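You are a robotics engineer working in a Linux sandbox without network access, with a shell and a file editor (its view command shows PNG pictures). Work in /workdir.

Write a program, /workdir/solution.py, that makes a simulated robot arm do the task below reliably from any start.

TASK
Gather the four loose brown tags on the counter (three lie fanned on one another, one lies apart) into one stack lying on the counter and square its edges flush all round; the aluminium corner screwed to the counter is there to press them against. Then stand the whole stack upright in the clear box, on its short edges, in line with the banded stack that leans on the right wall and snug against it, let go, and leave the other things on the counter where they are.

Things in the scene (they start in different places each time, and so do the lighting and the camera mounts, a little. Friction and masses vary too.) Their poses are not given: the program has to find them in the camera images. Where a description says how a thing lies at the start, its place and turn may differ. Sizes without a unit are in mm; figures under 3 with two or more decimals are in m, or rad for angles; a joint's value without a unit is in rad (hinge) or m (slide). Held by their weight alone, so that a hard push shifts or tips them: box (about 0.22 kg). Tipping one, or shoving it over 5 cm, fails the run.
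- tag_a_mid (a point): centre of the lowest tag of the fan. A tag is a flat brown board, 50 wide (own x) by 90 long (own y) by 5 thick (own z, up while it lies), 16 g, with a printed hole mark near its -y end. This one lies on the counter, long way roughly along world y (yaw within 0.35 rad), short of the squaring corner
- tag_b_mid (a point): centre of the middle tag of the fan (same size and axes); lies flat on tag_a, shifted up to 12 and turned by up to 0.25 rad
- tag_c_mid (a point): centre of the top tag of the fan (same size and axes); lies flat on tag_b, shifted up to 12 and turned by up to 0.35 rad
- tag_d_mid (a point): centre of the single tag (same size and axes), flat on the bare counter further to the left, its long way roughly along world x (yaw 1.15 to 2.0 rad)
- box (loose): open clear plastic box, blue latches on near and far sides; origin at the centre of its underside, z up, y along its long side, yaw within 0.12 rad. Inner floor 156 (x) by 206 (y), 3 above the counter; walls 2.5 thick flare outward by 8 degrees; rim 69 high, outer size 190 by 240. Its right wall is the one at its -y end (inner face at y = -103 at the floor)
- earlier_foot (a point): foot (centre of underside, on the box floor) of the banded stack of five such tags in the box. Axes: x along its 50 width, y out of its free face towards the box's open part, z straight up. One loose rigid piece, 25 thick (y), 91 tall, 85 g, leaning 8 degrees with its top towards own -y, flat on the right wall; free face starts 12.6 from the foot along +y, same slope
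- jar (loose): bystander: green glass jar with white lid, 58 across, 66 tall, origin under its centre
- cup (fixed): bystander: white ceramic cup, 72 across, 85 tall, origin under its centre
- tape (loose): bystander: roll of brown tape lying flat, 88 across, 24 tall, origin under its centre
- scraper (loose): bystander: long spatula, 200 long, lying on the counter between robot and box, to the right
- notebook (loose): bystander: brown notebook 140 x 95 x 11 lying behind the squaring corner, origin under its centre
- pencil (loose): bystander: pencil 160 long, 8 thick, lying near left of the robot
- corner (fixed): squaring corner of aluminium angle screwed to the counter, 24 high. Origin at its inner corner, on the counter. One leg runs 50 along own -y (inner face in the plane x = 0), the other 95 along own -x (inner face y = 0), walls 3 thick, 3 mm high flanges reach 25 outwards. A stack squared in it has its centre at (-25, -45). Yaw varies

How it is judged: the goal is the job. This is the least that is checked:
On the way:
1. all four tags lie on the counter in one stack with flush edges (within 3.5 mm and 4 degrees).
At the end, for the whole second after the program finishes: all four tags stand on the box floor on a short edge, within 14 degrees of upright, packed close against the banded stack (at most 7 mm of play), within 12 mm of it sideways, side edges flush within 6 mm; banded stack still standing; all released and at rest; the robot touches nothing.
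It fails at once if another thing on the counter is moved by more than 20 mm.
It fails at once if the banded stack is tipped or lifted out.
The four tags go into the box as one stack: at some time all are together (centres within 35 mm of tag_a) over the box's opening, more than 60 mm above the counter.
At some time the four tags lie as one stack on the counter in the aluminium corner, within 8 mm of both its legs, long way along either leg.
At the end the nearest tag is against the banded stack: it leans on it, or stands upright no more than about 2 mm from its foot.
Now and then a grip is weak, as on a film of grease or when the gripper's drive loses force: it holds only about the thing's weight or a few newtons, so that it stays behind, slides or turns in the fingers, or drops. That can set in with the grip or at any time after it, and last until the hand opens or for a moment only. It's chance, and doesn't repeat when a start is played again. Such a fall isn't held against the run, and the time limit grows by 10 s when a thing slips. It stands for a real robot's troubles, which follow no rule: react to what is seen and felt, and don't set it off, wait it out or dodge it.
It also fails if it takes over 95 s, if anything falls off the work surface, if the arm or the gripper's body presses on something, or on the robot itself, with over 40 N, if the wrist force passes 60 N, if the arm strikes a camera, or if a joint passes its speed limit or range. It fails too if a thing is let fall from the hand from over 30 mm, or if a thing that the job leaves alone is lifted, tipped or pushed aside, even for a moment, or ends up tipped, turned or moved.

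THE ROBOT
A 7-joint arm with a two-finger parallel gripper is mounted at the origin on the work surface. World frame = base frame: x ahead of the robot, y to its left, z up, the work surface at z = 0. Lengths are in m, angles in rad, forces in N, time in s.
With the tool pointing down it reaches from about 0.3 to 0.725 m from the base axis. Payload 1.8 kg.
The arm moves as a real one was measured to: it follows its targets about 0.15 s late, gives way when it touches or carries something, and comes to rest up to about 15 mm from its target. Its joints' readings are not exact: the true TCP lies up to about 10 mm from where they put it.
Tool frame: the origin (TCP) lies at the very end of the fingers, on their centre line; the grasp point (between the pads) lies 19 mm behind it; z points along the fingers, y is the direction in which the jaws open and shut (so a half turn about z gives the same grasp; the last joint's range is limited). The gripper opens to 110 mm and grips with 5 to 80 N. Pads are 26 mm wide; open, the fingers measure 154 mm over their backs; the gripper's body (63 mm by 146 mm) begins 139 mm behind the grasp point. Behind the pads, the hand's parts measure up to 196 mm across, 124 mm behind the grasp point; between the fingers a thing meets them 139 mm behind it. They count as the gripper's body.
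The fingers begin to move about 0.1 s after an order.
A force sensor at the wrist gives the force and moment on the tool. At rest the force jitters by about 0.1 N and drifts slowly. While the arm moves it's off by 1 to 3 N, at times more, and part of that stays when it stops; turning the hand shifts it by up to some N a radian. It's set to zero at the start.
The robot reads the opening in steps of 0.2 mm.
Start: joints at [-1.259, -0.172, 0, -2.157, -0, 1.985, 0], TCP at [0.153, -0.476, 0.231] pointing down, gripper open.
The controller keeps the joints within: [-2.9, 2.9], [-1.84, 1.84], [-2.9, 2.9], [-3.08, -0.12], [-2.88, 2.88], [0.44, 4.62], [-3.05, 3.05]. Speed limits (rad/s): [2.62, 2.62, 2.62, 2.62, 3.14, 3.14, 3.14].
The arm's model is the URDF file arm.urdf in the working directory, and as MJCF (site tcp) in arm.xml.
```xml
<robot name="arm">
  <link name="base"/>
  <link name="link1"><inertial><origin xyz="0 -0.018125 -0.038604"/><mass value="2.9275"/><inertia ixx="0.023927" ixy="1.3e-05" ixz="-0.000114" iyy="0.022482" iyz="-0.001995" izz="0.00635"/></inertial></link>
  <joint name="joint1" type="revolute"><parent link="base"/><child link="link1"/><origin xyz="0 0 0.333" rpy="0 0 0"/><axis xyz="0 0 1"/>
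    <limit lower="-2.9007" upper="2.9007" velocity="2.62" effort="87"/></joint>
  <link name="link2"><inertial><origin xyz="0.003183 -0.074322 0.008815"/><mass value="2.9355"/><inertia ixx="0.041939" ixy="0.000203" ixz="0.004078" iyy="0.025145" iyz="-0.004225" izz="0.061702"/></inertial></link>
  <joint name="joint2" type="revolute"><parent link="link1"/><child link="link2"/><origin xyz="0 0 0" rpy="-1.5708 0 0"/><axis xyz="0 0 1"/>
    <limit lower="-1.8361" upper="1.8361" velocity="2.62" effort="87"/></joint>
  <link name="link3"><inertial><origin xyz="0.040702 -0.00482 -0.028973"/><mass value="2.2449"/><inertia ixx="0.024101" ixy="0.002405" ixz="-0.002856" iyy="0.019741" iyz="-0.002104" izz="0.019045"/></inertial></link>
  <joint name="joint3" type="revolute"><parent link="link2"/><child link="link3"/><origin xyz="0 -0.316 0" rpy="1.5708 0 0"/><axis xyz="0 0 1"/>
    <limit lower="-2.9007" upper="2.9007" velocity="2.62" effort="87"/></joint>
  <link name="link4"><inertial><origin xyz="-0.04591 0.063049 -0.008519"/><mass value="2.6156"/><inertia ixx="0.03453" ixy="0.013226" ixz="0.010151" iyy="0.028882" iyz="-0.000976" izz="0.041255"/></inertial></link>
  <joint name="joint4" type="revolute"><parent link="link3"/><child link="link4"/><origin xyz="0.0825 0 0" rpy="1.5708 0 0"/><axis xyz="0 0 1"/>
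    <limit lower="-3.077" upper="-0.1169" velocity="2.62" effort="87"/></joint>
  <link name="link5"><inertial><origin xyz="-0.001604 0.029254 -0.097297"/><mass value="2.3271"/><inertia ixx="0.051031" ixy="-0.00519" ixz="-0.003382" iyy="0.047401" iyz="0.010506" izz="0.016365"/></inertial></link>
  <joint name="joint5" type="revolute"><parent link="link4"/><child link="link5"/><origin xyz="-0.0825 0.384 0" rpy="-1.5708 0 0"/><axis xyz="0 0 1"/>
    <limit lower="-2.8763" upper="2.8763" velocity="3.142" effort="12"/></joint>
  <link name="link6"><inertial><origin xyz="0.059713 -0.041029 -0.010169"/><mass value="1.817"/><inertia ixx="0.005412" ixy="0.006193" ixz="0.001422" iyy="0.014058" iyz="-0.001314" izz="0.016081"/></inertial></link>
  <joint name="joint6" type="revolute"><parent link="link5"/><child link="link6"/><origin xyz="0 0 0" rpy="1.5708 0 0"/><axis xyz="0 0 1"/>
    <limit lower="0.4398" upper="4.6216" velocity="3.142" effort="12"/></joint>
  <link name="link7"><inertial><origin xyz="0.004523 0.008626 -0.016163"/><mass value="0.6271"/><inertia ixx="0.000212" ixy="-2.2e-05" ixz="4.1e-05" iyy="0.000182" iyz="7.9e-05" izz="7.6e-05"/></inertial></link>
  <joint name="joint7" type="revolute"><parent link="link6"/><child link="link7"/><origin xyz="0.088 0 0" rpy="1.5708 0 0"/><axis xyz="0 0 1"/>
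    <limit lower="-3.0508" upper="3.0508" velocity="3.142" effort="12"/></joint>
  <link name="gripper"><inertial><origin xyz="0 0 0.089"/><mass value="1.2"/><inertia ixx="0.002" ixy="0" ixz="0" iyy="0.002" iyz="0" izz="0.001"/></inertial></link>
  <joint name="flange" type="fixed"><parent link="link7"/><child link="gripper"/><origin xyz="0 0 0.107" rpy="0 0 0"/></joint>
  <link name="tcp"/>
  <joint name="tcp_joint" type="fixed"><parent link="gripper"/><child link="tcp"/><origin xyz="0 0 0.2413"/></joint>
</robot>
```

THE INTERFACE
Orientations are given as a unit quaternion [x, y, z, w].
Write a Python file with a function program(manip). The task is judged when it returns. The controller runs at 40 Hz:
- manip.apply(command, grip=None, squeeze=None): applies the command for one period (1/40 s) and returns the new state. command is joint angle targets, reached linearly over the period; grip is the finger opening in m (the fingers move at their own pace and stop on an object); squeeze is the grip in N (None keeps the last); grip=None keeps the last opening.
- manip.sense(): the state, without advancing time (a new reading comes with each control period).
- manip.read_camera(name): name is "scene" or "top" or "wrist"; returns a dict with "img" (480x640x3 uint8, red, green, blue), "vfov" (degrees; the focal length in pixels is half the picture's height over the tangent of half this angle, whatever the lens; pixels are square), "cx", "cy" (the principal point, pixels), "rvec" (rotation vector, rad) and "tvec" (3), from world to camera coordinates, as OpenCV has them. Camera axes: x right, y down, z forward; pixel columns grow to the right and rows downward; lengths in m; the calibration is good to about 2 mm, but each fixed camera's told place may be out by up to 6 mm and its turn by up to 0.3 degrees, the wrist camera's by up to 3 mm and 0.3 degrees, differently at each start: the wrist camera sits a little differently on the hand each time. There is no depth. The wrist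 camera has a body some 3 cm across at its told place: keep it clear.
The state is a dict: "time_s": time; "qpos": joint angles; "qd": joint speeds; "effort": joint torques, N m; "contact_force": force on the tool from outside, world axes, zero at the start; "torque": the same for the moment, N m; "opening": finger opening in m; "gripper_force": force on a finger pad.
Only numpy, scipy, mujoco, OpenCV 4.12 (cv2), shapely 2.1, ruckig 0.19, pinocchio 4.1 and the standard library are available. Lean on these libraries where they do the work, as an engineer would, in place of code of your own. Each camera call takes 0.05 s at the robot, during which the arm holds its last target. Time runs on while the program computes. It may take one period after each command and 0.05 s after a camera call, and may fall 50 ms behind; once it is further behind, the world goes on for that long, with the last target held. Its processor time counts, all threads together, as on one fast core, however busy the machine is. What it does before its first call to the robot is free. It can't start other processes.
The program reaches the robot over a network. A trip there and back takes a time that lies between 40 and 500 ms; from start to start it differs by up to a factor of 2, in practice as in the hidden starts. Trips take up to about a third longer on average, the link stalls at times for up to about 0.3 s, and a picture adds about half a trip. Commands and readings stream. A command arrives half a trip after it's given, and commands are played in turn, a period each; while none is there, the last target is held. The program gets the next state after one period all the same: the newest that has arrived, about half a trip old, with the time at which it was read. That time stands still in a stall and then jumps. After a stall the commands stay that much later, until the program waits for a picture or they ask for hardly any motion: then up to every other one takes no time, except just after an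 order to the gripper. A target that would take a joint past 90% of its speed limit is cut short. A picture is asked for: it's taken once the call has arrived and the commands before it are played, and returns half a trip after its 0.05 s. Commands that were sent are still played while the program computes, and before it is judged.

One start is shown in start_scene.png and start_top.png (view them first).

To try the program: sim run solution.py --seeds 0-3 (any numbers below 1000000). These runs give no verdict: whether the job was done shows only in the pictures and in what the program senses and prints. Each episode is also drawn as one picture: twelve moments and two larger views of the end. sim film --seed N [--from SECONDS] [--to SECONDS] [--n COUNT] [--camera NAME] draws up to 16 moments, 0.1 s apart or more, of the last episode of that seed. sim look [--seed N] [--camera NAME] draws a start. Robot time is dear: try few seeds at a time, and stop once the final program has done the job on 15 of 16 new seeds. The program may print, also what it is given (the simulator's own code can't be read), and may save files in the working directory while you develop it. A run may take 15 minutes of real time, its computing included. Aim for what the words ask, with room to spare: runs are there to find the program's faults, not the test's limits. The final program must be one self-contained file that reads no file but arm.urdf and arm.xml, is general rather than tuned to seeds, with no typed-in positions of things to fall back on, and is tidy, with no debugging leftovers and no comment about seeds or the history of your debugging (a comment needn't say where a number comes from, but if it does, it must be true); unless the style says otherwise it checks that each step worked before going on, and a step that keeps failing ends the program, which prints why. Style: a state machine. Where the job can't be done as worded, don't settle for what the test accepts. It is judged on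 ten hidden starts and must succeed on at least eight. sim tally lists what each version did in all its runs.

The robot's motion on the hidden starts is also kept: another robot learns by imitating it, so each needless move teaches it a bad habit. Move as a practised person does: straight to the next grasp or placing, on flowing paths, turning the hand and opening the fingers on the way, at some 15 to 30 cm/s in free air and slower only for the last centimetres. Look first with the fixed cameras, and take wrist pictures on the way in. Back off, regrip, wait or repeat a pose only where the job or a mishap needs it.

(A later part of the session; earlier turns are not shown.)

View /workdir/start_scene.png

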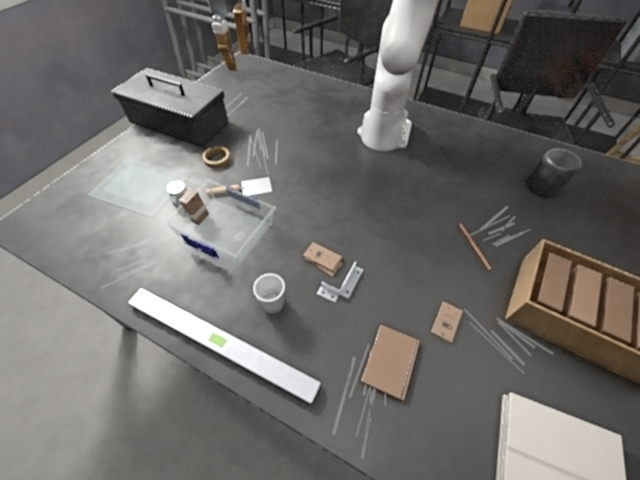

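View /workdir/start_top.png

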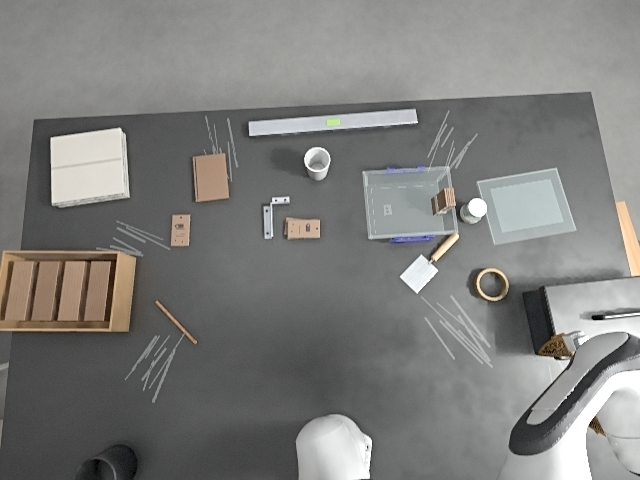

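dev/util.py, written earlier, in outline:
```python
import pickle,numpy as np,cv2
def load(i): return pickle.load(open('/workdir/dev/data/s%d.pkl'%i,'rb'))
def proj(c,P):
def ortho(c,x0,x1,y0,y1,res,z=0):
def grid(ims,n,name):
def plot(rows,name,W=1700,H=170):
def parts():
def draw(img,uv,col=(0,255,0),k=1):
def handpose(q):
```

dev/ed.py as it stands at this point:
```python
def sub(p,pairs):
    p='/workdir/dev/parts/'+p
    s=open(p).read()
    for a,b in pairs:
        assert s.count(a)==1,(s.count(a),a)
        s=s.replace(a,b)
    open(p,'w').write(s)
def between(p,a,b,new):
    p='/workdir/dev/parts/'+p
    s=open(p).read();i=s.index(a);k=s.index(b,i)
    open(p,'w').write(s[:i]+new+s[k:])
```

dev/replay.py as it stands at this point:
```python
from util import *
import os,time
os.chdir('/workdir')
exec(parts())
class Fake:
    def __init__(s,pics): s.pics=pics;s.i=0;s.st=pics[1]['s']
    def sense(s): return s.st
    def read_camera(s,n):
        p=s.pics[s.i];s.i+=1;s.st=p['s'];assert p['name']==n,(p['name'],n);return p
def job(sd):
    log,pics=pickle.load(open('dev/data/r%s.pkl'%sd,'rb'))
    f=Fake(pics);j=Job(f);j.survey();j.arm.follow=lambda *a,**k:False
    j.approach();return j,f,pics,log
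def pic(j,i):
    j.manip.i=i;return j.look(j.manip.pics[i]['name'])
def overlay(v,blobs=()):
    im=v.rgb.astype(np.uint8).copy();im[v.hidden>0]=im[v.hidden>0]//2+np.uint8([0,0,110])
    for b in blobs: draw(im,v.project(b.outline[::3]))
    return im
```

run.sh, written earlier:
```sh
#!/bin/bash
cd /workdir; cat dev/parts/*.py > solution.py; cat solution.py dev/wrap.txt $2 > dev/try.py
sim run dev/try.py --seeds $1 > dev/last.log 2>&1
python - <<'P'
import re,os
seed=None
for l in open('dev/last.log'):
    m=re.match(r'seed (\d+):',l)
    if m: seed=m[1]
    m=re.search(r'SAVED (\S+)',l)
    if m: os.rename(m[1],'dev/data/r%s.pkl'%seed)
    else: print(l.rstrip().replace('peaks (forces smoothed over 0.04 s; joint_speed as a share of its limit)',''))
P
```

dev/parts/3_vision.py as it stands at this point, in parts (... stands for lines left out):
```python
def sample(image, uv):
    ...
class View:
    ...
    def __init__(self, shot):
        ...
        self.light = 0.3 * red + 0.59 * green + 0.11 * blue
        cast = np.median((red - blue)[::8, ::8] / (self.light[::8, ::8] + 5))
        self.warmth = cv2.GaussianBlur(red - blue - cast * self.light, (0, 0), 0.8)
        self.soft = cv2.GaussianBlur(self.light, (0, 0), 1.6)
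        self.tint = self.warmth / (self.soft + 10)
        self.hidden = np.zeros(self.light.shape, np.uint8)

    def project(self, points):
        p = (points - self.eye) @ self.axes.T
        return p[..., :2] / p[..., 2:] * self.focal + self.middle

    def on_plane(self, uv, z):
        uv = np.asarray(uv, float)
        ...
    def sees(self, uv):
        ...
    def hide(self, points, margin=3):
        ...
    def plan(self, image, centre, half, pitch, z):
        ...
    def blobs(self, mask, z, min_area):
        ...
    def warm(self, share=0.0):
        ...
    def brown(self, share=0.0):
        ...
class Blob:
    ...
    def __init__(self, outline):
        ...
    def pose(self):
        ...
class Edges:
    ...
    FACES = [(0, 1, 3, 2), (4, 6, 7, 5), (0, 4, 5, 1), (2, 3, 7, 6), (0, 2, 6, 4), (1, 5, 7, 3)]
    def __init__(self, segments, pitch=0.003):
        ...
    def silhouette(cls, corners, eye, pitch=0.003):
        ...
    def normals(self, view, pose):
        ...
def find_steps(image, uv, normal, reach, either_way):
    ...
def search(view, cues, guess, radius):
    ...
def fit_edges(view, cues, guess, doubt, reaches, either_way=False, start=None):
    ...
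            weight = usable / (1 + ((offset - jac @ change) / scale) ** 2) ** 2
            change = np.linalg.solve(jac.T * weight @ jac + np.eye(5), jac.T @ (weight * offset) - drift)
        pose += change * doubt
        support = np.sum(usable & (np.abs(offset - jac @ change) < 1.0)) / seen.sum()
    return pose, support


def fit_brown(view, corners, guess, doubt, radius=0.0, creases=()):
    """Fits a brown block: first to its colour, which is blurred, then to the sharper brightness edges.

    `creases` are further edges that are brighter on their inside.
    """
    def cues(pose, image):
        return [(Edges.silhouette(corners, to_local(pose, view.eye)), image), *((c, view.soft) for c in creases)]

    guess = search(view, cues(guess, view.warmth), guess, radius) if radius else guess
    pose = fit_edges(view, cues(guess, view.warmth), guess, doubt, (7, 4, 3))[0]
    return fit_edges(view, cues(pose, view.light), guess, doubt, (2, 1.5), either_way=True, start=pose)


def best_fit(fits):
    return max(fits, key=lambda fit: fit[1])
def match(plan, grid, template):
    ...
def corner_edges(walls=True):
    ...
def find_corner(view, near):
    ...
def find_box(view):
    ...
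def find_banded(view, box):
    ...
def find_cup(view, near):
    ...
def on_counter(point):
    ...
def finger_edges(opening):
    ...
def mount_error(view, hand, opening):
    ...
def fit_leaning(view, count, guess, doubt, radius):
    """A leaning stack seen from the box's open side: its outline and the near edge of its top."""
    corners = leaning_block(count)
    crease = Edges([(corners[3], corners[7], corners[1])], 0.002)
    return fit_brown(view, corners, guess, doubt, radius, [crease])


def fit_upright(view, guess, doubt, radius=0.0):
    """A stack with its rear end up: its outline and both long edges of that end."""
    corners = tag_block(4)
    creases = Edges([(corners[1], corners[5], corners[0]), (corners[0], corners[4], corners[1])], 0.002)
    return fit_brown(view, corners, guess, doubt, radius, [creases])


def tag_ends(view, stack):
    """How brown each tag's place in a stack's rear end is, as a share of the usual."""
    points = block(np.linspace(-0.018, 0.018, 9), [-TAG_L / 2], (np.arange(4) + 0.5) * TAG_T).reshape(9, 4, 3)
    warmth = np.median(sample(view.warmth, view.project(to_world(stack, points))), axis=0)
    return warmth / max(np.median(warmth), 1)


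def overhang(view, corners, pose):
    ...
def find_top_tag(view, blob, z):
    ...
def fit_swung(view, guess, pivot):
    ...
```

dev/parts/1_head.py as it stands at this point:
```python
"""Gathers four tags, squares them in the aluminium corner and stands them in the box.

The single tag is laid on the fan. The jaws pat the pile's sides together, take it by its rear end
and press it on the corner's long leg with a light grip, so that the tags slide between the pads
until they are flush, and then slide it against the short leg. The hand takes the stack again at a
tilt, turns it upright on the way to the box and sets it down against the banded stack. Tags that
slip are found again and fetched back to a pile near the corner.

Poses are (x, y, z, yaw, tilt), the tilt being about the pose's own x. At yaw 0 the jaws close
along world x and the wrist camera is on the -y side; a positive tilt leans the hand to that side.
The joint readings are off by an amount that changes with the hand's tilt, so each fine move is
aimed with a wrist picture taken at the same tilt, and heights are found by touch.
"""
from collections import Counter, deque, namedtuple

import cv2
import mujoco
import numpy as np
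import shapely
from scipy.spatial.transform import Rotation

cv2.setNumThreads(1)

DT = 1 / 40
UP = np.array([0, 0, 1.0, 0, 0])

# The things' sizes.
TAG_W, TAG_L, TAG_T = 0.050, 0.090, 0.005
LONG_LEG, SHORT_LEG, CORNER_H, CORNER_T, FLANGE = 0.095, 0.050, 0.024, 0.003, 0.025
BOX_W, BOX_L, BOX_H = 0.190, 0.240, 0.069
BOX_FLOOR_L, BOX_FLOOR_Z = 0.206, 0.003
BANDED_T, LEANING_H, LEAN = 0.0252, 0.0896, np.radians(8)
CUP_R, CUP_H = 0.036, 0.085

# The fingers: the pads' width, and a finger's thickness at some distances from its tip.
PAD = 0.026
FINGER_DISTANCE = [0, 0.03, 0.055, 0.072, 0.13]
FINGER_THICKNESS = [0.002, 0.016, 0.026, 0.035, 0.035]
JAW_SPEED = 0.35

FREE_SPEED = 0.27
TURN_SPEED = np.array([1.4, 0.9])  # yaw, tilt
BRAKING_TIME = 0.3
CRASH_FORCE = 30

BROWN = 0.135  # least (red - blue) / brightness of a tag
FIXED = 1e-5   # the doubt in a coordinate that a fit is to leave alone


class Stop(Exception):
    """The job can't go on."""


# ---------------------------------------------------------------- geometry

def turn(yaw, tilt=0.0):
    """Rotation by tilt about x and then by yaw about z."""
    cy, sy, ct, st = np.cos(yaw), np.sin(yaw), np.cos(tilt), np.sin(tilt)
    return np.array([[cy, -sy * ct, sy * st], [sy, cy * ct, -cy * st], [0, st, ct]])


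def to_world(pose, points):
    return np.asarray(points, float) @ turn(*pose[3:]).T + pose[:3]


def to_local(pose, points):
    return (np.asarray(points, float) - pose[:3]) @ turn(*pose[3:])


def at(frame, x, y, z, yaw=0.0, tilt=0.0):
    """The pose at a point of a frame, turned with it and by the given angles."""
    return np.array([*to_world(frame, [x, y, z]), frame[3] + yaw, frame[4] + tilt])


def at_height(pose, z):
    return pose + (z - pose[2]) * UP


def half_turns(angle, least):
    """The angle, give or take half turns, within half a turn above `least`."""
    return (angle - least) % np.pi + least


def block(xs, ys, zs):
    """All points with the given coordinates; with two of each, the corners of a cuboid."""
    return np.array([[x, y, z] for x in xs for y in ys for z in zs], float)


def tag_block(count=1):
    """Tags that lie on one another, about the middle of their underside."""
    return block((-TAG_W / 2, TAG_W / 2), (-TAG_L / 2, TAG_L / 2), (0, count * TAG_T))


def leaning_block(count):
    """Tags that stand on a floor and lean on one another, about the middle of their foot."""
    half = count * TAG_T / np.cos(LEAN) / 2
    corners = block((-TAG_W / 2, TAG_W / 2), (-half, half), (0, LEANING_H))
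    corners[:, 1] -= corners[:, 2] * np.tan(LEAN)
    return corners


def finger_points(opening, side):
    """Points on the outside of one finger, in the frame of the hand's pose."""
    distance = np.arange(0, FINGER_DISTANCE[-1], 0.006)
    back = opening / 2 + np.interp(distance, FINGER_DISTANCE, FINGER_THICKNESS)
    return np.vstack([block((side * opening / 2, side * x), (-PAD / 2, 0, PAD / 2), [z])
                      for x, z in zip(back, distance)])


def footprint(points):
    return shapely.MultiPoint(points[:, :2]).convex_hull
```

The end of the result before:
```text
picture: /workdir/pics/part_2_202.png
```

```bash
cd /workdir; dev/run.sh 202 | cut -c1-190; cd dev; python - <<'P'
from util import *
log,pics=pickle.load(open('data/r202.pkl','rb'))
grid([cv2.resize(p['img'][130:480,220:460],None,fx=2,fy=2,interpolation=cv2.INTER_CUBIC) for p in pics[3:]],4,'/tmp/a.png')
P
```

View /tmp/a.png

```text
seed 202: ran (23.52 s, 0.06 s of it while the program computed)
  : {'wrist_N': 8.96, 'joint_speed': 0.53}
  printed:
      0.0 survey
      0.0 approach
      3.9    tag [ 0.0052  0.0005  0.0004  0.0168 -0.    ] 1.0 Grip(ahead=0.01, yaw=0, span=0.05)
      3.9 pick
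      5.1    hit 0.0005336447344355189
      5.4 put
      7.7    hit 0.00017788325656025242
      8.0 inspect
      8.0    corner [-0.0044 -0.0018  0.0001  0.0095  0.    ] 0.9516129032258065
      8.0    pile [-0.0659 -0.0918  0.    ] 0.1457431207968486 0.06032380500923118 0.10508741399457114
      8.0 gather
      8.0    room 0.021085113831010943
      8.9    hit -0.0002094691674986136
     10.5 press
     11.3    carried 0.048737 10.905370190675612 [-0.2312  0.0672 -0.0757] -0.033 [-0.033  -0.0885  0.0006]
     12.1    pressed [-0.0309 -0.0738  0.0015] 0.049552 [ 1.2043 -8.0147 -0.9408]
     13.1    slid [-0.029  -0.0725  0.0019] 0.048737 [-4.9408 -3.6328  2.3903]
     13.4 inspect
     13.4    corner [-0.0002 -0.0007 -0.0001 -0.0003  0.    ] 0.8352941176470589
     13.4    pile [-0.0295 -0.0409  0.    ] 0.006168294447094111 0.05461832620013318 0.10217181642730946
     13.4    stack [ 0.0036 -0.0004 -0.0025] -0.007851905348983017 0.8043478260869565 0.0004630280574829409
     13.4 take
     14.7    take [-0.0039 -0.0039 -0.0026] 0.006146603221917693 0.7884615384615384
     15.8    hit -0.001698215868277374
     16.1 carry
     19.1 aim
     19.1    held [-0.0006 -0.      0.0009] [ 0.0196 -0.0213] 0.9026548672566371 [0.7911 1.0895 0.9105 1.3269] 0.047922 29.955947668604495
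     19.1    banded [ 0.0039 -0.0068 -0.0016  0.0199  0.    ] 0.8640776699029126
     19.1 stand
     20.5    hit 0.002763837294559604
     20.6 snug
     20.9 release
     22.0 verify
     22.0    end [-0.0008  0.0006 -0.0001] [-0.0007  0.0001 -0.0001] 0.8604651162790697 [ 0.0009  0.0009  0.      0.0034 -0.    ]
     22.0 Done: the stack's foot is 0.6 mm from the banded one and 0.8 mm out of line.
seed 202 drawn, picture: /workdir/pics/film_103_202.png
1 run
```

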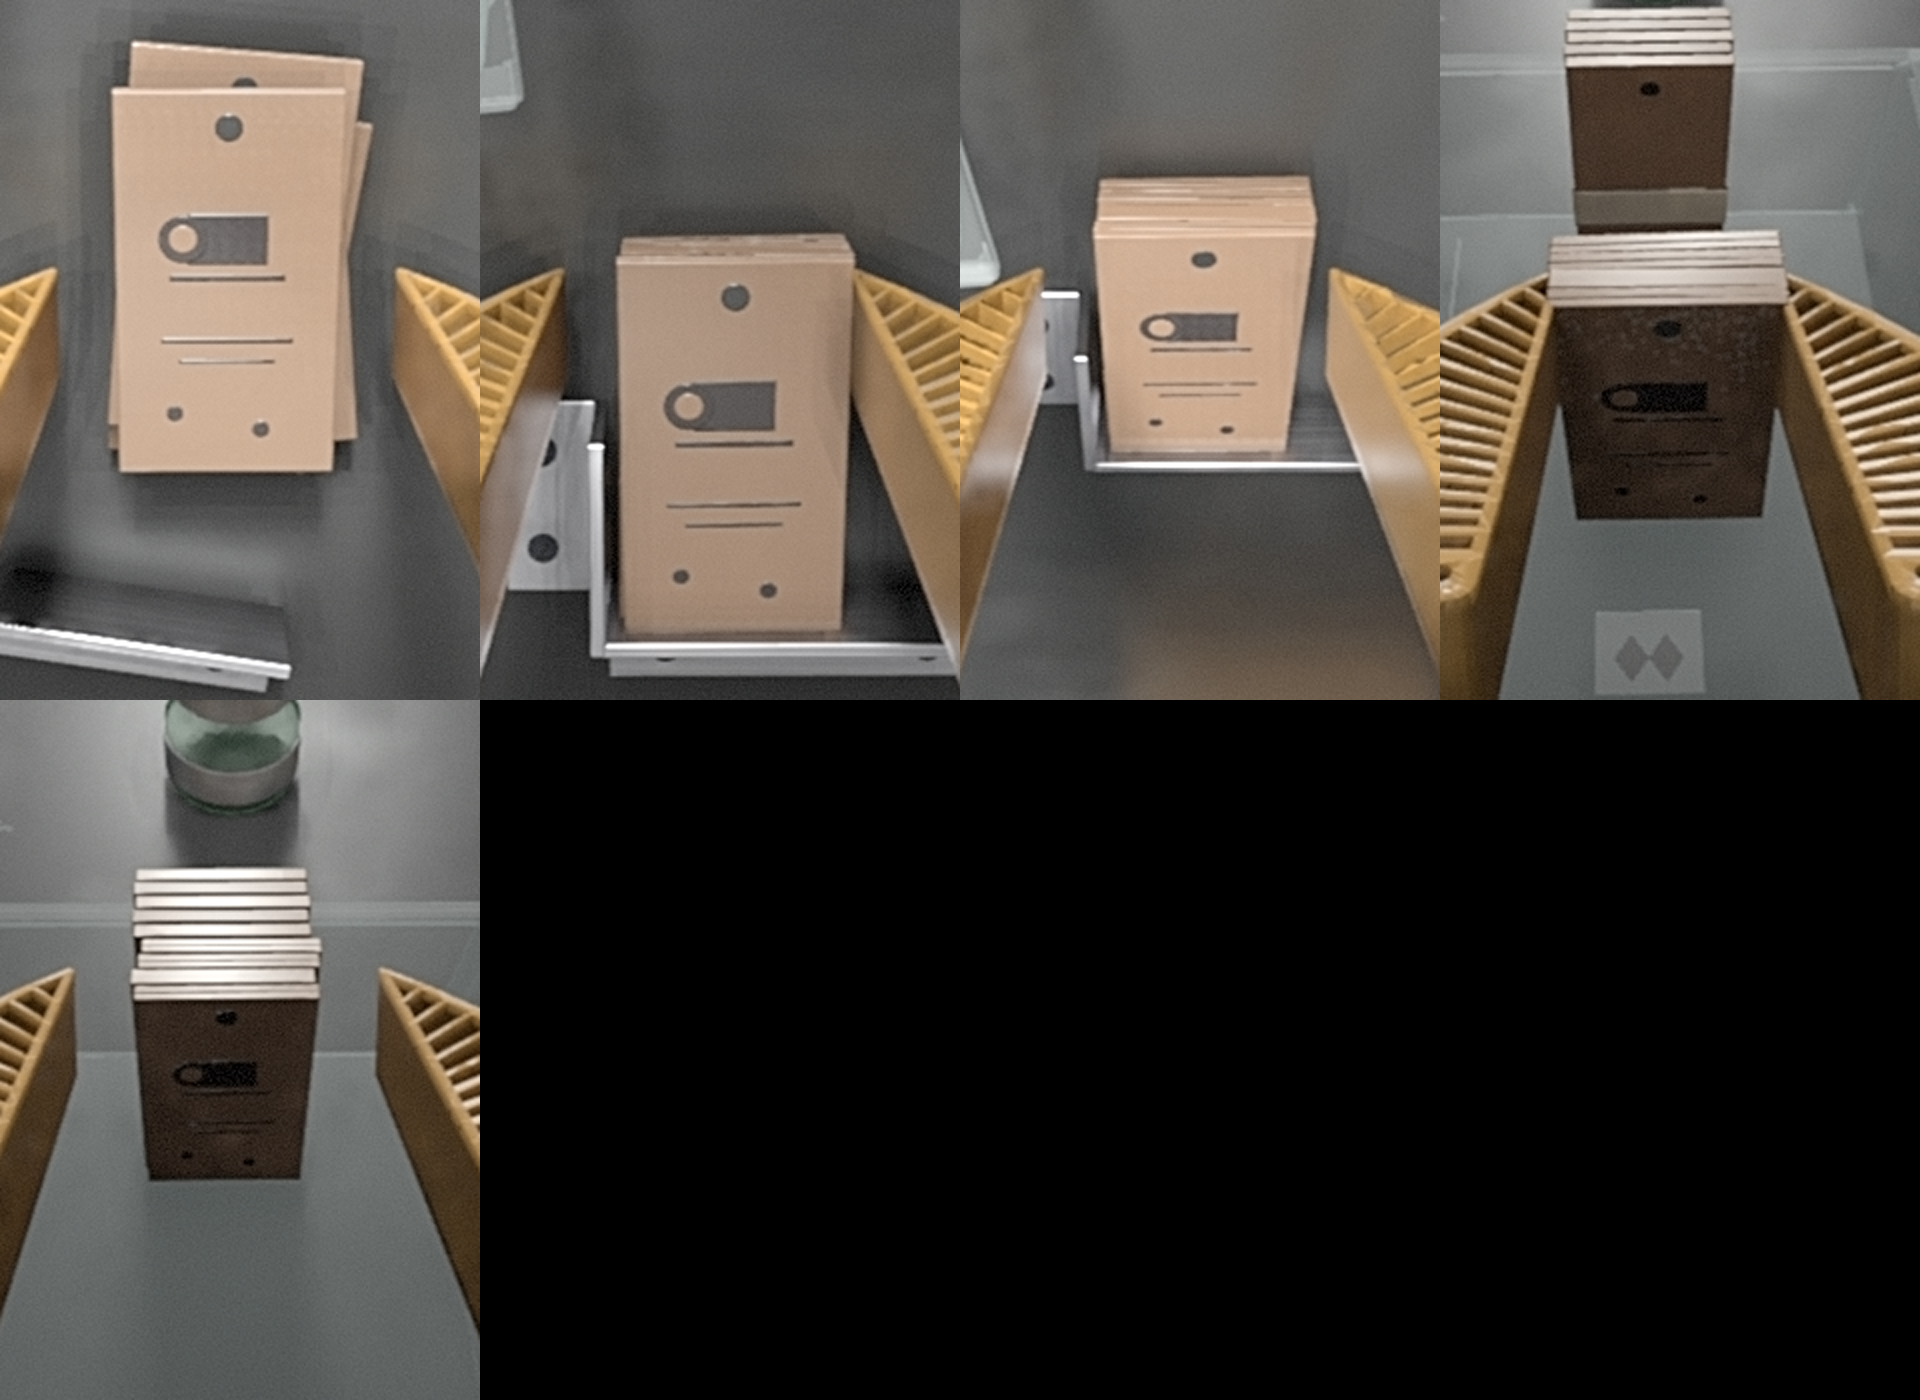

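```bash
cd /workdir/dev; python - <<'P'
from ed import *
sub('3_vision.py',[
('''    def project(self, points):''','''    def glossy(self):
        """Warmth, made up for where glare bleaches the ends of standing tags."""
        return self.warmth + GLARE * np.maximum(self.soft - 175, 0)

    def project(self, points):'''),
('''def fit_brown(view, corners, guess, doubt, radius=0.0, creases=()):''','''def fit_brown(view, corners, guess, doubt, radius=0.0, creases=(), colour=None):'''),
('''    `creases` are further edges that are brighter on their inside.''','''    `creases` are further edges that are brighter on their inside; `colour` stands in for the warmth.'''),
('''    guess = search(view, cues(guess, view.warmth), guess, radius) if radius else guess
    pose = fit_edges(view, cues(guess, view.warmth), guess, doubt, (7, 4, 3))[0]''','''    colour = view.warmth if colour is None else colour
    guess = search(view, cues(guess, colour), guess, radius) if radius else guess
    pose = fit_edges(view, cues(guess, colour), guess, doubt, (7, 4, 3))[0]'''),
('radius, [crease])','radius, [crease], view.glossy())'),('radius, [creases])','radius, [creases], view.glossy())'),
('sample(view.warmth, view.project(to_world(stack, points)))','sample(view.glossy(), view.project(to_world(stack, points)))'),
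])
sub('1_head.py',[('FIXED = 1e-5 ','GLARE = 0.35   # the warmth that glare takes away for each step of brightness it adds\nFIXED = 1e-5 ')])
P
cat > t16.py <<'P'
import replay as G
from replay import *
rng=np.random.default_rng(0)
for sd in (202,11,32,102,25,12,14,15,6,4,7,16,17,19,13):
    j,f,pics,log=job(sd);last=len(pics)-1
    if sd==17 or sd==13: pass
    ia=max(i for i,p in enumerate(pics) if p['name']=='wrist' and abs(handpose(p['s']['qpos'])[0][4]+.91)<.08 and p['s']['opening']<.05)
    out=[]
    for gl in (0,.35):
        G.GLARE=gl;v=pic(j,ia);hand=j.arm.measured();h=np.array([0,*(-np.array([0,TAKE_GRIP[0]-.002,TAKE_GRIP[1]-.001])@turn(0,TAKE_TILT))[1:],0,-TAKE_TILT]);g=at(hand,*h)
        s,su=best_fit([fit_upright(v,g,[0.0005, 0.0015, 0.0015, 0.01, 0.02]),fit_swung(v,g,to_world(hand,[0,0,.008]))]);te=tag_ends(v,s).min()
        v.hide(to_world(s,tag_block(4)),2);B=[fit_leaning(v,5,j.banded+np.r_[rng.normal(0,.002,3),0,0],[0.004, 0.004, 0.004, 0.03, FIXED], 0.02) for _ in range(4)]
        b=best_fit(B)[0];sg=to_world(b,[0,0,.09])-v.eye;perp=np.cross(sg,[1,0,0]);perp/=np.linalg.norm(perp)
        T=[]
        if sd!=13:
          for _ in range(8):
            v=pic(j,last);bb=b+np.r_[rng.normal(0,.0015,3),0,0]
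            st,s2=fit_leaning(v,4,at(bb,0,(BANDED_T+.02)/2,0),[0.003, 0.003, 0.001, 0.03, 0.03],.004);v.hide(to_world(st,leaning_block(4)),2)
            b2=fit_leaning(v,5,at_height(bb,st[2]),[0.002, 0.002, FIXED, 0.01, FIXED], 0.003)[0]
            T.append((to_local(b2,to_world(st,leaning_block(4)[:2]))-leaning_block(5)[2:4])[1,1]*1e3)
        out.append('held %.2f ends %.2f banded %.2f spread %.1f top %s'%(su,te,min(x[1] for x in B),1e3*np.ptp([x[0][:3]@perp for x in B]),np.round([min(T or [0]),np.median(T or [0]),max(T or [0])],1)))
    print(sd,' | '.join(out))
P
python t16.py | grep -v " tag \["
```

```text
202 held 0.90 ends 0.79 banded 0.85 spread 0.0 top [0.2 0.2 1.5] | held 0.90 ends 0.91 banded 0.87 spread 0.0 top [0.  0.2 1.6]
11 held 0.91 ends 0.86 banded 0.84 spread 0.0 top [-0.8 -0.7 -0.1] | held 0.91 ends 0.93 banded 0.85 spread 0.0 top [-0.5  3.   6.5]
32 held 0.91 ends 0.86 banded 0.78 spread 0.0 top [-0.9  0.8  1.2] | held 0.91 ends 0.98 banded 0.79 spread 0.0 top [-0.6  0.5  1. ]
102 held 0.89 ends 0.94 banded 0.91 spread 0.0 top [-0.4 -0.   0.2] | held 0.89 ends 0.94 banded 0.93 spread 0.0 top [-0.1  0.   0.4]
25 held 0.89 ends 0.97 banded 0.87 spread 0.0 top [-0.1  0.1  0.2] | held 0.89 ends 0.97 banded 0.87 spread 0.0 top [-0.1  0.2  0.3]
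12 held 0.91 ends 0.96 banded 0.91 spread 0.0 top [-0.2 -0.   0.1] | held 0.91 ends 0.96 banded 0.89 spread 0.0 top [-0.3  0.   0.7]
14 held 0.98 ends 0.97 banded 0.92 spread 0.0 top [-0.2  0.   0.3] | held 0.98 ends 0.97 banded 0.90 spread 0.1 top [-0.2 -0.1  0.2]
15 held 1.00 ends 0.99 banded 0.92 spread 0.0 top [-0.8 -0.5 -0.3] | held 1.00 ends 0.99 banded 0.91 spread 0.0 top [-0.8 -0.6 -0.3]
6 held 0.85 ends 0.95 banded 0.84 spread 0.0 top [0.5 1.6 1.7] | held 0.85 ends 0.95 banded 0.84 spread 0.0 top [1.5 1.6 1.6]
4 held 0.95 ends 0.98 banded 0.85 spread 0.0 top [-0.5 -0.   1.3] | held 0.95 ends 0.91 banded 0.85 spread 0.0 top [-0.2 -0.1  1.3]
7 held 0.89 ends 0.87 banded 0.83 spread 0.0 top [-0.1  1.3  1.4] | held 0.87 ends 0.90 banded 0.83 spread 0.0 top [-0.2  1.2  1.4]
16 held 0.99 ends 0.97 banded 0.91 spread 0.0 top [1.5 1.6 1.6] | held 0.99 ends 0.97 banded 0.92 spread 0.0 top [-0.1  1.6  1.6]
17 held 0.96 ends 0.92 banded 0.91 spread 0.0 top [0.1 1.4 1.4] | held 0.96 ends 0.92 banded 0.91 spread 0.0 top [0.2 1.4 1.4]
19 held 0.93 ends 0.93 banded 0.73 spread 0.0 top [0.2 0.4 0.5] | held 0.93 ends 0.84 banded 0.74 spread 0.0 top [-0.1  0.3  0.5]
13 held 0.61 ends 0.73 banded 0.92 spread 0.0 top [0. 0. 0.] | held 0.61 ends 0.73 banded 0.91 spread 0.0 top [0. 0. 0.]
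```

```bash
cd /workdir && cat dev/parts/1_head.py dev/parts/2_arm.py; cat dev/run.sh; sim tally
```

```bash
cd /workdir && cat dev/parts/3_vision.py
```

```bash
cd /workdir && cat dev/parts/4_task.py
```

```text
"""Gathers four tags, squares them in the aluminium corner and stands them in the box.

The single tag is laid on the fan. The jaws pat the pile's sides together, take it by its rear end
and press it on the corner's long leg with a light grip, so that the tags slide between the pads
until they are flush, and then slide it against the short leg. The hand takes the stack again at a
tilt, turns it upright on the way to the box and sets it down against the banded stack. Tags that
slip are found again and fetched back to a pile near the corner.

Poses are (x, y, z, yaw, tilt), the tilt being about the pose's own x. At yaw 0 the jaws close
along world x and the wrist camera is on the -y side; a positive tilt leans the hand to that side.
The joint readings are off by an amount that changes with the hand's tilt, so each fine move is
aimed with a wrist picture taken at the same tilt, and heights are found by touch.
"""
from collections import Counter, deque, namedtuple

import cv2
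import mujoco
import numpy as np
import shapely
from scipy.spatial.transform import Rotation

cv2.setNumThreads(1)

DT = 1 / 40
UP = np.array([0, 0, 1.0, 0, 0])

# The things' sizes.
TAG_W, TAG_L, TAG_T = 0.050, 0.090, 0.005
LONG_LEG, SHORT_LEG, CORNER_H, CORNER_T, FLANGE = 0.095, 0.050, 0.024, 0.003, 0.025
BOX_W, BOX_L, BOX_H = 0.190, 0.240, 0.069
BOX_FLOOR_L, BOX_FLOOR_Z = 0.206, 0.003
BANDED_T, LEANING_H, LEAN = 0.0252, 0.0896, np.radians(8)
CUP_R, CUP_H = 0.036, 0.085

# The fingers: the pads' width, and a finger's thickness at some distances from its tip.
PAD = 0.026
FINGER_DISTANCE = [0, 0.03, 0.055, 0.072, 0.13]
FINGER_THICKNESS = [0.002, 0.016, 0.026, 0.035, 0.035]
JAW_SPEED = 0.35

FREE_SPEED = 0.27
TURN_SPEED = np.array([1.4, 0.9])  # yaw, tilt
BRAKING_TIME = 0.3
CRASH_FORCE = 30

BROWN = 0.135  # least (red - blue) / brightness of a tag
GLARE = 0.35   # the warmth that glare takes away for each step of brightness it adds
FIXED = 1e-5   # the doubt in a coordinate that a fit is to leave alone


class Stop(Exception):
    """The job can't go on."""


# ---------------------------------------------------------------- geometry

def turn(yaw, tilt=0.0):
    """Rotation by tilt about x and then by yaw about z."""
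    cy, sy, ct, st = np.cos(yaw), np.sin(yaw), np.cos(tilt), np.sin(tilt)
    return np.array([[cy, -sy * ct, sy * st], [sy, cy * ct, -cy * st], [0, st, ct]])


def to_world(pose, points):
    return np.asarray(points, float) @ turn(*pose[3:]).T + pose[:3]


def to_local(pose, points):
    return (np.asarray(points, float) - pose[:3]) @ turn(*pose[3:])


def at(frame, x, y, z, yaw=0.0, tilt=0.0):
    """The pose at a point of a frame, turned with it and by the given angles."""
    return np.array([*to_world(frame, [x, y, z]), frame[3] + yaw, frame[4] + tilt])


def at_height(pose, z):
    return pose + (z - pose[2]) * UP


def half_turns(angle, least):
    """The angle, give or take half turns, within half a turn above `least`."""
    return (angle - least) % np.pi + least


def block(xs, ys, zs):
    """All points with the given coordinates; with two of each, the corners of a cuboid."""
    return np.array([[x, y, z] for x in xs for y in ys for z in zs], float)


def tag_block(count=1):
    """Tags that lie on one another, about the middle of their underside."""
    return block((-TAG_W / 2, TAG_W / 2), (-TAG_L / 2, TAG_L / 2), (0, count * TAG_T))


def leaning_block(count):
    """Tags that stand on a floor and lean on one another, about the middle of their foot."""
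    half = count * TAG_T / np.cos(LEAN) / 2
    corners = block((-TAG_W / 2, TAG_W / 2), (-half, half), (0, LEANING_H))
    corners[:, 1] -= corners[:, 2] * np.tan(LEAN)
    return corners


def finger_points(opening, side):
    """Points on the outside of one finger, in the frame of the hand's pose."""
    distance = np.arange(0, FINGER_DISTANCE[-1], 0.006)
    back = opening / 2 + np.interp(distance, FINGER_DISTANCE, FINGER_THICKNESS)
    return np.vstack([block((side * opening / 2, side * x), (-PAD / 2, 0, PAD / 2), [z])
                      for x, z in zip(back, distance)])


def footprint(points):
    return shapely.MultiPoint(points[:, :2]).convex_hull


# ---------------------------------------------------------------- motion

class Stroke:
    """A straight move by `delta` with smooth speed ramps. Overlapping strokes add up to a curve."""

    def __init__(self, delta, start, speed, ramp):
        cruise = max(np.linalg.norm(delta[:3]) / speed, np.linalg.norm(delta[3:] / TURN_SPEED))
        self.delta, self.start, self.ramp = delta, start, ramp
        self.cruise = max(cruise, ramp)
        self.end = start + self.cruise + ramp

    def at(self, t):
        def ramped(u):
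            v = np.clip(u, 0, self.ramp)
            w = np.pi / self.ramp
            return (v - np.sin(w * v) / w) / 2 + max(u - self.ramp, 0)

        t -= self.start
        return self.delta * (ramped(t) - ramped(t - self.cruise)) / self.cruise


def never():
    return False


# A waypoint. Its stroke starts `overlap` seconds before the one before it has ended.
Leg = namedtuple("Leg", "pose speed overlap ramp", defaults=(FREE_SPEED, 0.0, None))


class Arm:
    """Follows hand poses, adding to the targets what the soft joint servo loses to friction and inertia."""

    JOINT_SPRING = np.diag([40.0, 30, 50, 25, 35, 25, 10])
    JOINT_DAMPER = np.diag([4.0, 6, 5, 5, 3, 2, 1])
    FLANGE_SPRING = np.array([750.0, 750, 750, 15, 15, 15])
    FLANGE_DAMPER = np.array([37.0, 37, 37, 2, 2, 2])
    FRICTION = np.array([0.82, 1.1, 0.62, 0.92, 0.83, 0.98, 0.48])
    BIAS = np.array([-0.15, -1.25, 0.1, 0.75, 0.16, 0.04, 0.02])
    DEADBAND = np.array([1.0, 1.0, 1.5, 1.0, 2.0, 2.0, 3.0]) * 1e-3
    LAG = 5  # periods from giving a target to reading its effect
    TOOL_AXES = np.array([[0, -1, 0], [-1, 0, 0], [0, 0, -1.0]])
    MOVING = [0, 1, 3, 4, 5, 6]  # joint 3 stays put, which makes the posture unique

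    def __init__(self, manip):
        self.model = mujoco.MjModel.from_xml_path("arm.xml")
        self.data = mujoco.MjData(self.model)
        self.manip = manip
        self.state = manip.sense()
        self.q = self.rest = np.array(self.state["qpos"])
        self.pose = self.measured()
        self.push = np.zeros(7)
        self.past = deque([self.q] * self.LAG, maxlen=self.LAG)
        self.forces = deque([np.zeros(3)] * 16, maxlen=16)
        self.opening, self.squeeze = None, None

    def kinematics(self, q):
        self.data.qpos[:] = q
        mujoco.mj_kinematics(self.model, self.data)
        mujoco.mj_comPos(self.model, self.data)
        return self.data.site_xpos[0].copy(), self.data.site_xmat[0].reshape(3, 3).copy()

    def jacobian(self, point):
        jac = np.zeros((6, 7))
        mujoco.mj_jac(self.model, self.data, jac[:3], jac[3:], point, self.model.nbody - 1)
        return jac

    def measured(self):
        """The hand's pose according to the latest joint readings."""
        p, axes = self.kinematics(self.state["qpos"])
        yaw = np.arctan2(-axes[1, 1], -axes[0, 1])
        along = turn(yaw).T @ axes[:, 2]
        return np.array([*p, yaw, np.arctan2(along[1], -along[2])])

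    def solve(self, pose):
        q, goal = self.q.copy(), turn(*pose[3:]) @ self.TOOL_AXES
        for _ in range(2):
            p, axes = self.kinematics(q)
            error = np.r_[pose[:3] - p, Rotation.from_matrix(goal @ axes.T).as_rotvec()]
            jac = self.jacobian(p)[:, self.MOVING]
            q[self.MOVING] += np.linalg.solve(jac.T @ jac + 1e-5 * np.eye(6), jac.T @ error)
        return q

    def servo(self, q):
        """The servo's stiffness and damping at a posture."""
        self.kinematics(q)
        jac = self.jacobian(self.data.xpos[-1])
        return (self.JOINT_SPRING + jac.T * self.FLANGE_SPRING @ jac,
                self.JOINT_DAMPER + jac.T * self.FLANGE_DAMPER @ jac)

    def step(self, pose, blocked=False):
        """Advances one period towards `pose`. A `blocked` hand is not expected to move with it."""
        q, ahead = self.q, self.solve(pose)
        rate, inertia = np.zeros(7), np.zeros(7)
        spring, damper = self.servo(q)
        if not blocked:
            rate = (ahead - self.past[-1]) / (2 * DT)
            accel = np.clip((ahead - 2 * q + self.past[-1]) / DT ** 2, -4, 4)
            mujoco.mj_forward(self.model, self.data)
            mujoco.mj_mulM(self.model, self.data, inertia, accel)
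        wanted = 0.25 * rate + self.past[0] - self.state["qpos"]
        self.push += 0.4 * (np.clip(wanted / self.DEADBAND, -1, 1) - self.push)
        self.rest = q + np.linalg.solve(spring, self.BIAS + 0.95 * self.FRICTION * self.push)
        command = self.rest + np.linalg.solve(spring, damper @ rate + inertia)
        self.state = self.manip.apply(command, self.opening, self.squeeze)
        self.q, self.pose = ahead, np.array(pose, float)
        self.past.append(q)
        self.forces.append(np.array(self.state["contact_force"]))

    def heading(self):
        """Where the fingertips will be once the targets sent so far are played, if the load stays as it is."""
        spring = self.servo(self.state["qpos"])[0]
        mujoco.mj_forward(self.model, self.data)
        return self.kinematics(self.rest - np.linalg.solve(spring, self.state["effort"] - self.data.qfrc_bias))[0]

    def shove(self, direction, point, speed, limit):
        """Moves on against drag until the fingertips will be level with `point`, or the force passes `limit`."""
        pace = speed
        for _ in range(round(4 / DT)):
            left, behind = ((point - p[:3]) @ direction for p in (self.heading(), self.measured()))
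            if -self.force() @ direction > limit or left < 0.001 and behind < 0.005:
                break
            pace += 0.5 * (np.clip(6 * left + 0.004, 0, speed) - pace)
            self.step(self.pose + np.r_[direction * pace * DT, 0, 0])

    def unload(self, pose, seconds=0.15):
        """Takes the target back to `pose`, where the hand already is, so that it stops pressing."""
        origin, count = self.pose, round(seconds / DT)
        for i in range(count + 1):
            self.step(origin + (pose - origin) * min((i + 1) / count, 1), blocked=True)

    def velocity(self):
        tcp = self.kinematics(self.state["qpos"])[0]
        return self.jacobian(tcp)[:3] @ self.state["qd"]

    def force(self, periods=3):
        return np.mean(list(self.forces)[-periods:], axis=0)

    def follow(self, legs, until=never, abort=never):
        """Runs through the legs on one curve. Stops dead if `until` comes true, and gently if `abort` does."""
        origin, strokes, last, start, end = self.pose, [], self.pose, 0.0, 0.0
        for leg in legs:
            delta = leg.pose - last
            reach = max(np.linalg.norm(delta[:3]), 0.15 * np.linalg.norm(delta[3:]))
            start = max(end - leg.overlap, start)
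            strokes.append(Stroke(delta, start, leg.speed, leg.ramp or np.clip(np.sqrt(3 * reach), 0.15, 0.6)))
            last, end = leg.pose, max(end, strokes[-1].end)
        t, pace, stopping = 0.0, 1.0, False
        while t < end and pace > 0:
            t += pace * DT
            self.step(origin + sum(stroke.at(t) for stroke in strokes))
            if np.linalg.norm(self.force()) > CRASH_FORCE:
                self.unload(self.measured())
                raise Stop("the hand ran into something")
            if until():
                return True
            stopping = stopping or abort()
            pace -= stopping * DT / BRAKING_TIME
        return stopping

    def hold(self, seconds, until=never):
        for _ in range(round(seconds / DT)):
            self.step(self.pose)
            if until():
                return True
        return False
#!/bin/bash
cd /workdir; cat dev/parts/*.py | grep -v "#dbg" > solution.py; cat dev/parts/*.py dev/wrap.txt $2 > dev/try.py
sim run dev/try.py --seeds $1 > dev/last.log 2>&1
python - <<'P'
import re,os
seed=None
for l in open('dev/last.log'):
    m=re.match(r'seed (\d+):',l)
    if m: seed=m[1]
    m=re.search(r'SAVED (\S+)',l)
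    if m: os.rename(m[1],'dev/data/r%s.pkl'%seed)
    else: print(l.rstrip().replace('peaks (forces smoothed over 0.04 s; joint_speed as a share of its limit)',''))
P
versions 1-14: 53 runs
version 15, dev/try.py: 1 runs, on seeds 16; peak wrist force 11 N, highest fall 68 mm, largest shift of a thing to be left alone 0 mm
version 16, dev/try.py: 1 runs, on seeds 17; peak wrist force 25 N, highest fall 24 mm, largest shift of a thing to be left alone 0 mm
version 17, dev/try.py: 1 runs, on seeds 17; peak wrist force 12 N, highest fall 27 mm, largest shift of a thing to be left alone 0 mm
version 18, dev/try.py: 1 runs, on seeds 19; peak wrist force 12 N, highest fall 17 mm, largest shift of a thing to be left alone 0 mm
version 19, dev/try.py: 1 runs, on seeds 7; peak wrist force 12 N, highest fall 80 mm, largest shift of a thing to be left alone 0 mm
version 20, dev/try.py: 1 runs, on seeds 4; peak wrist force 10 N, highest fall 72 mm, largest shift of a thing to be left alone 0 mm
version 21, dev/try.py: 1 runs, on seeds 18; peak wrist force 9 N, highest fall 66 mm, largest shift of a thing to be left alone 0 mm
version 22, solution.py: 4 runs, on seeds 100-103; peak wrist force 12 N, highest fall 0 mm, largest shift of a thing to be left alone 0 mm
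version 23, dev/grab2.py: 31 runs, on seeds 20-49,102; peak wrist force 0 N, highest fall 0 mm, largest shift of a thing to be left alone 0 mm
version 24, dev/try.py: 3 runs, on seeds 25,32,102; peak wrist force 9 N, highest fall 0 mm, largest shift of a thing to be left alone 0 mm
version 25, solution.py as it stands: 4 runs, on seeds 200-203; peak wrist force 12 N, highest fall 3 mm, largest shift of a thing to be left alone 0 mm
version 26, dev/try.py: 1 runs, on seeds 202; peak wrist force 9 N, highest fall 0 mm, largest shift of a thing to be left alone 0 mm
```

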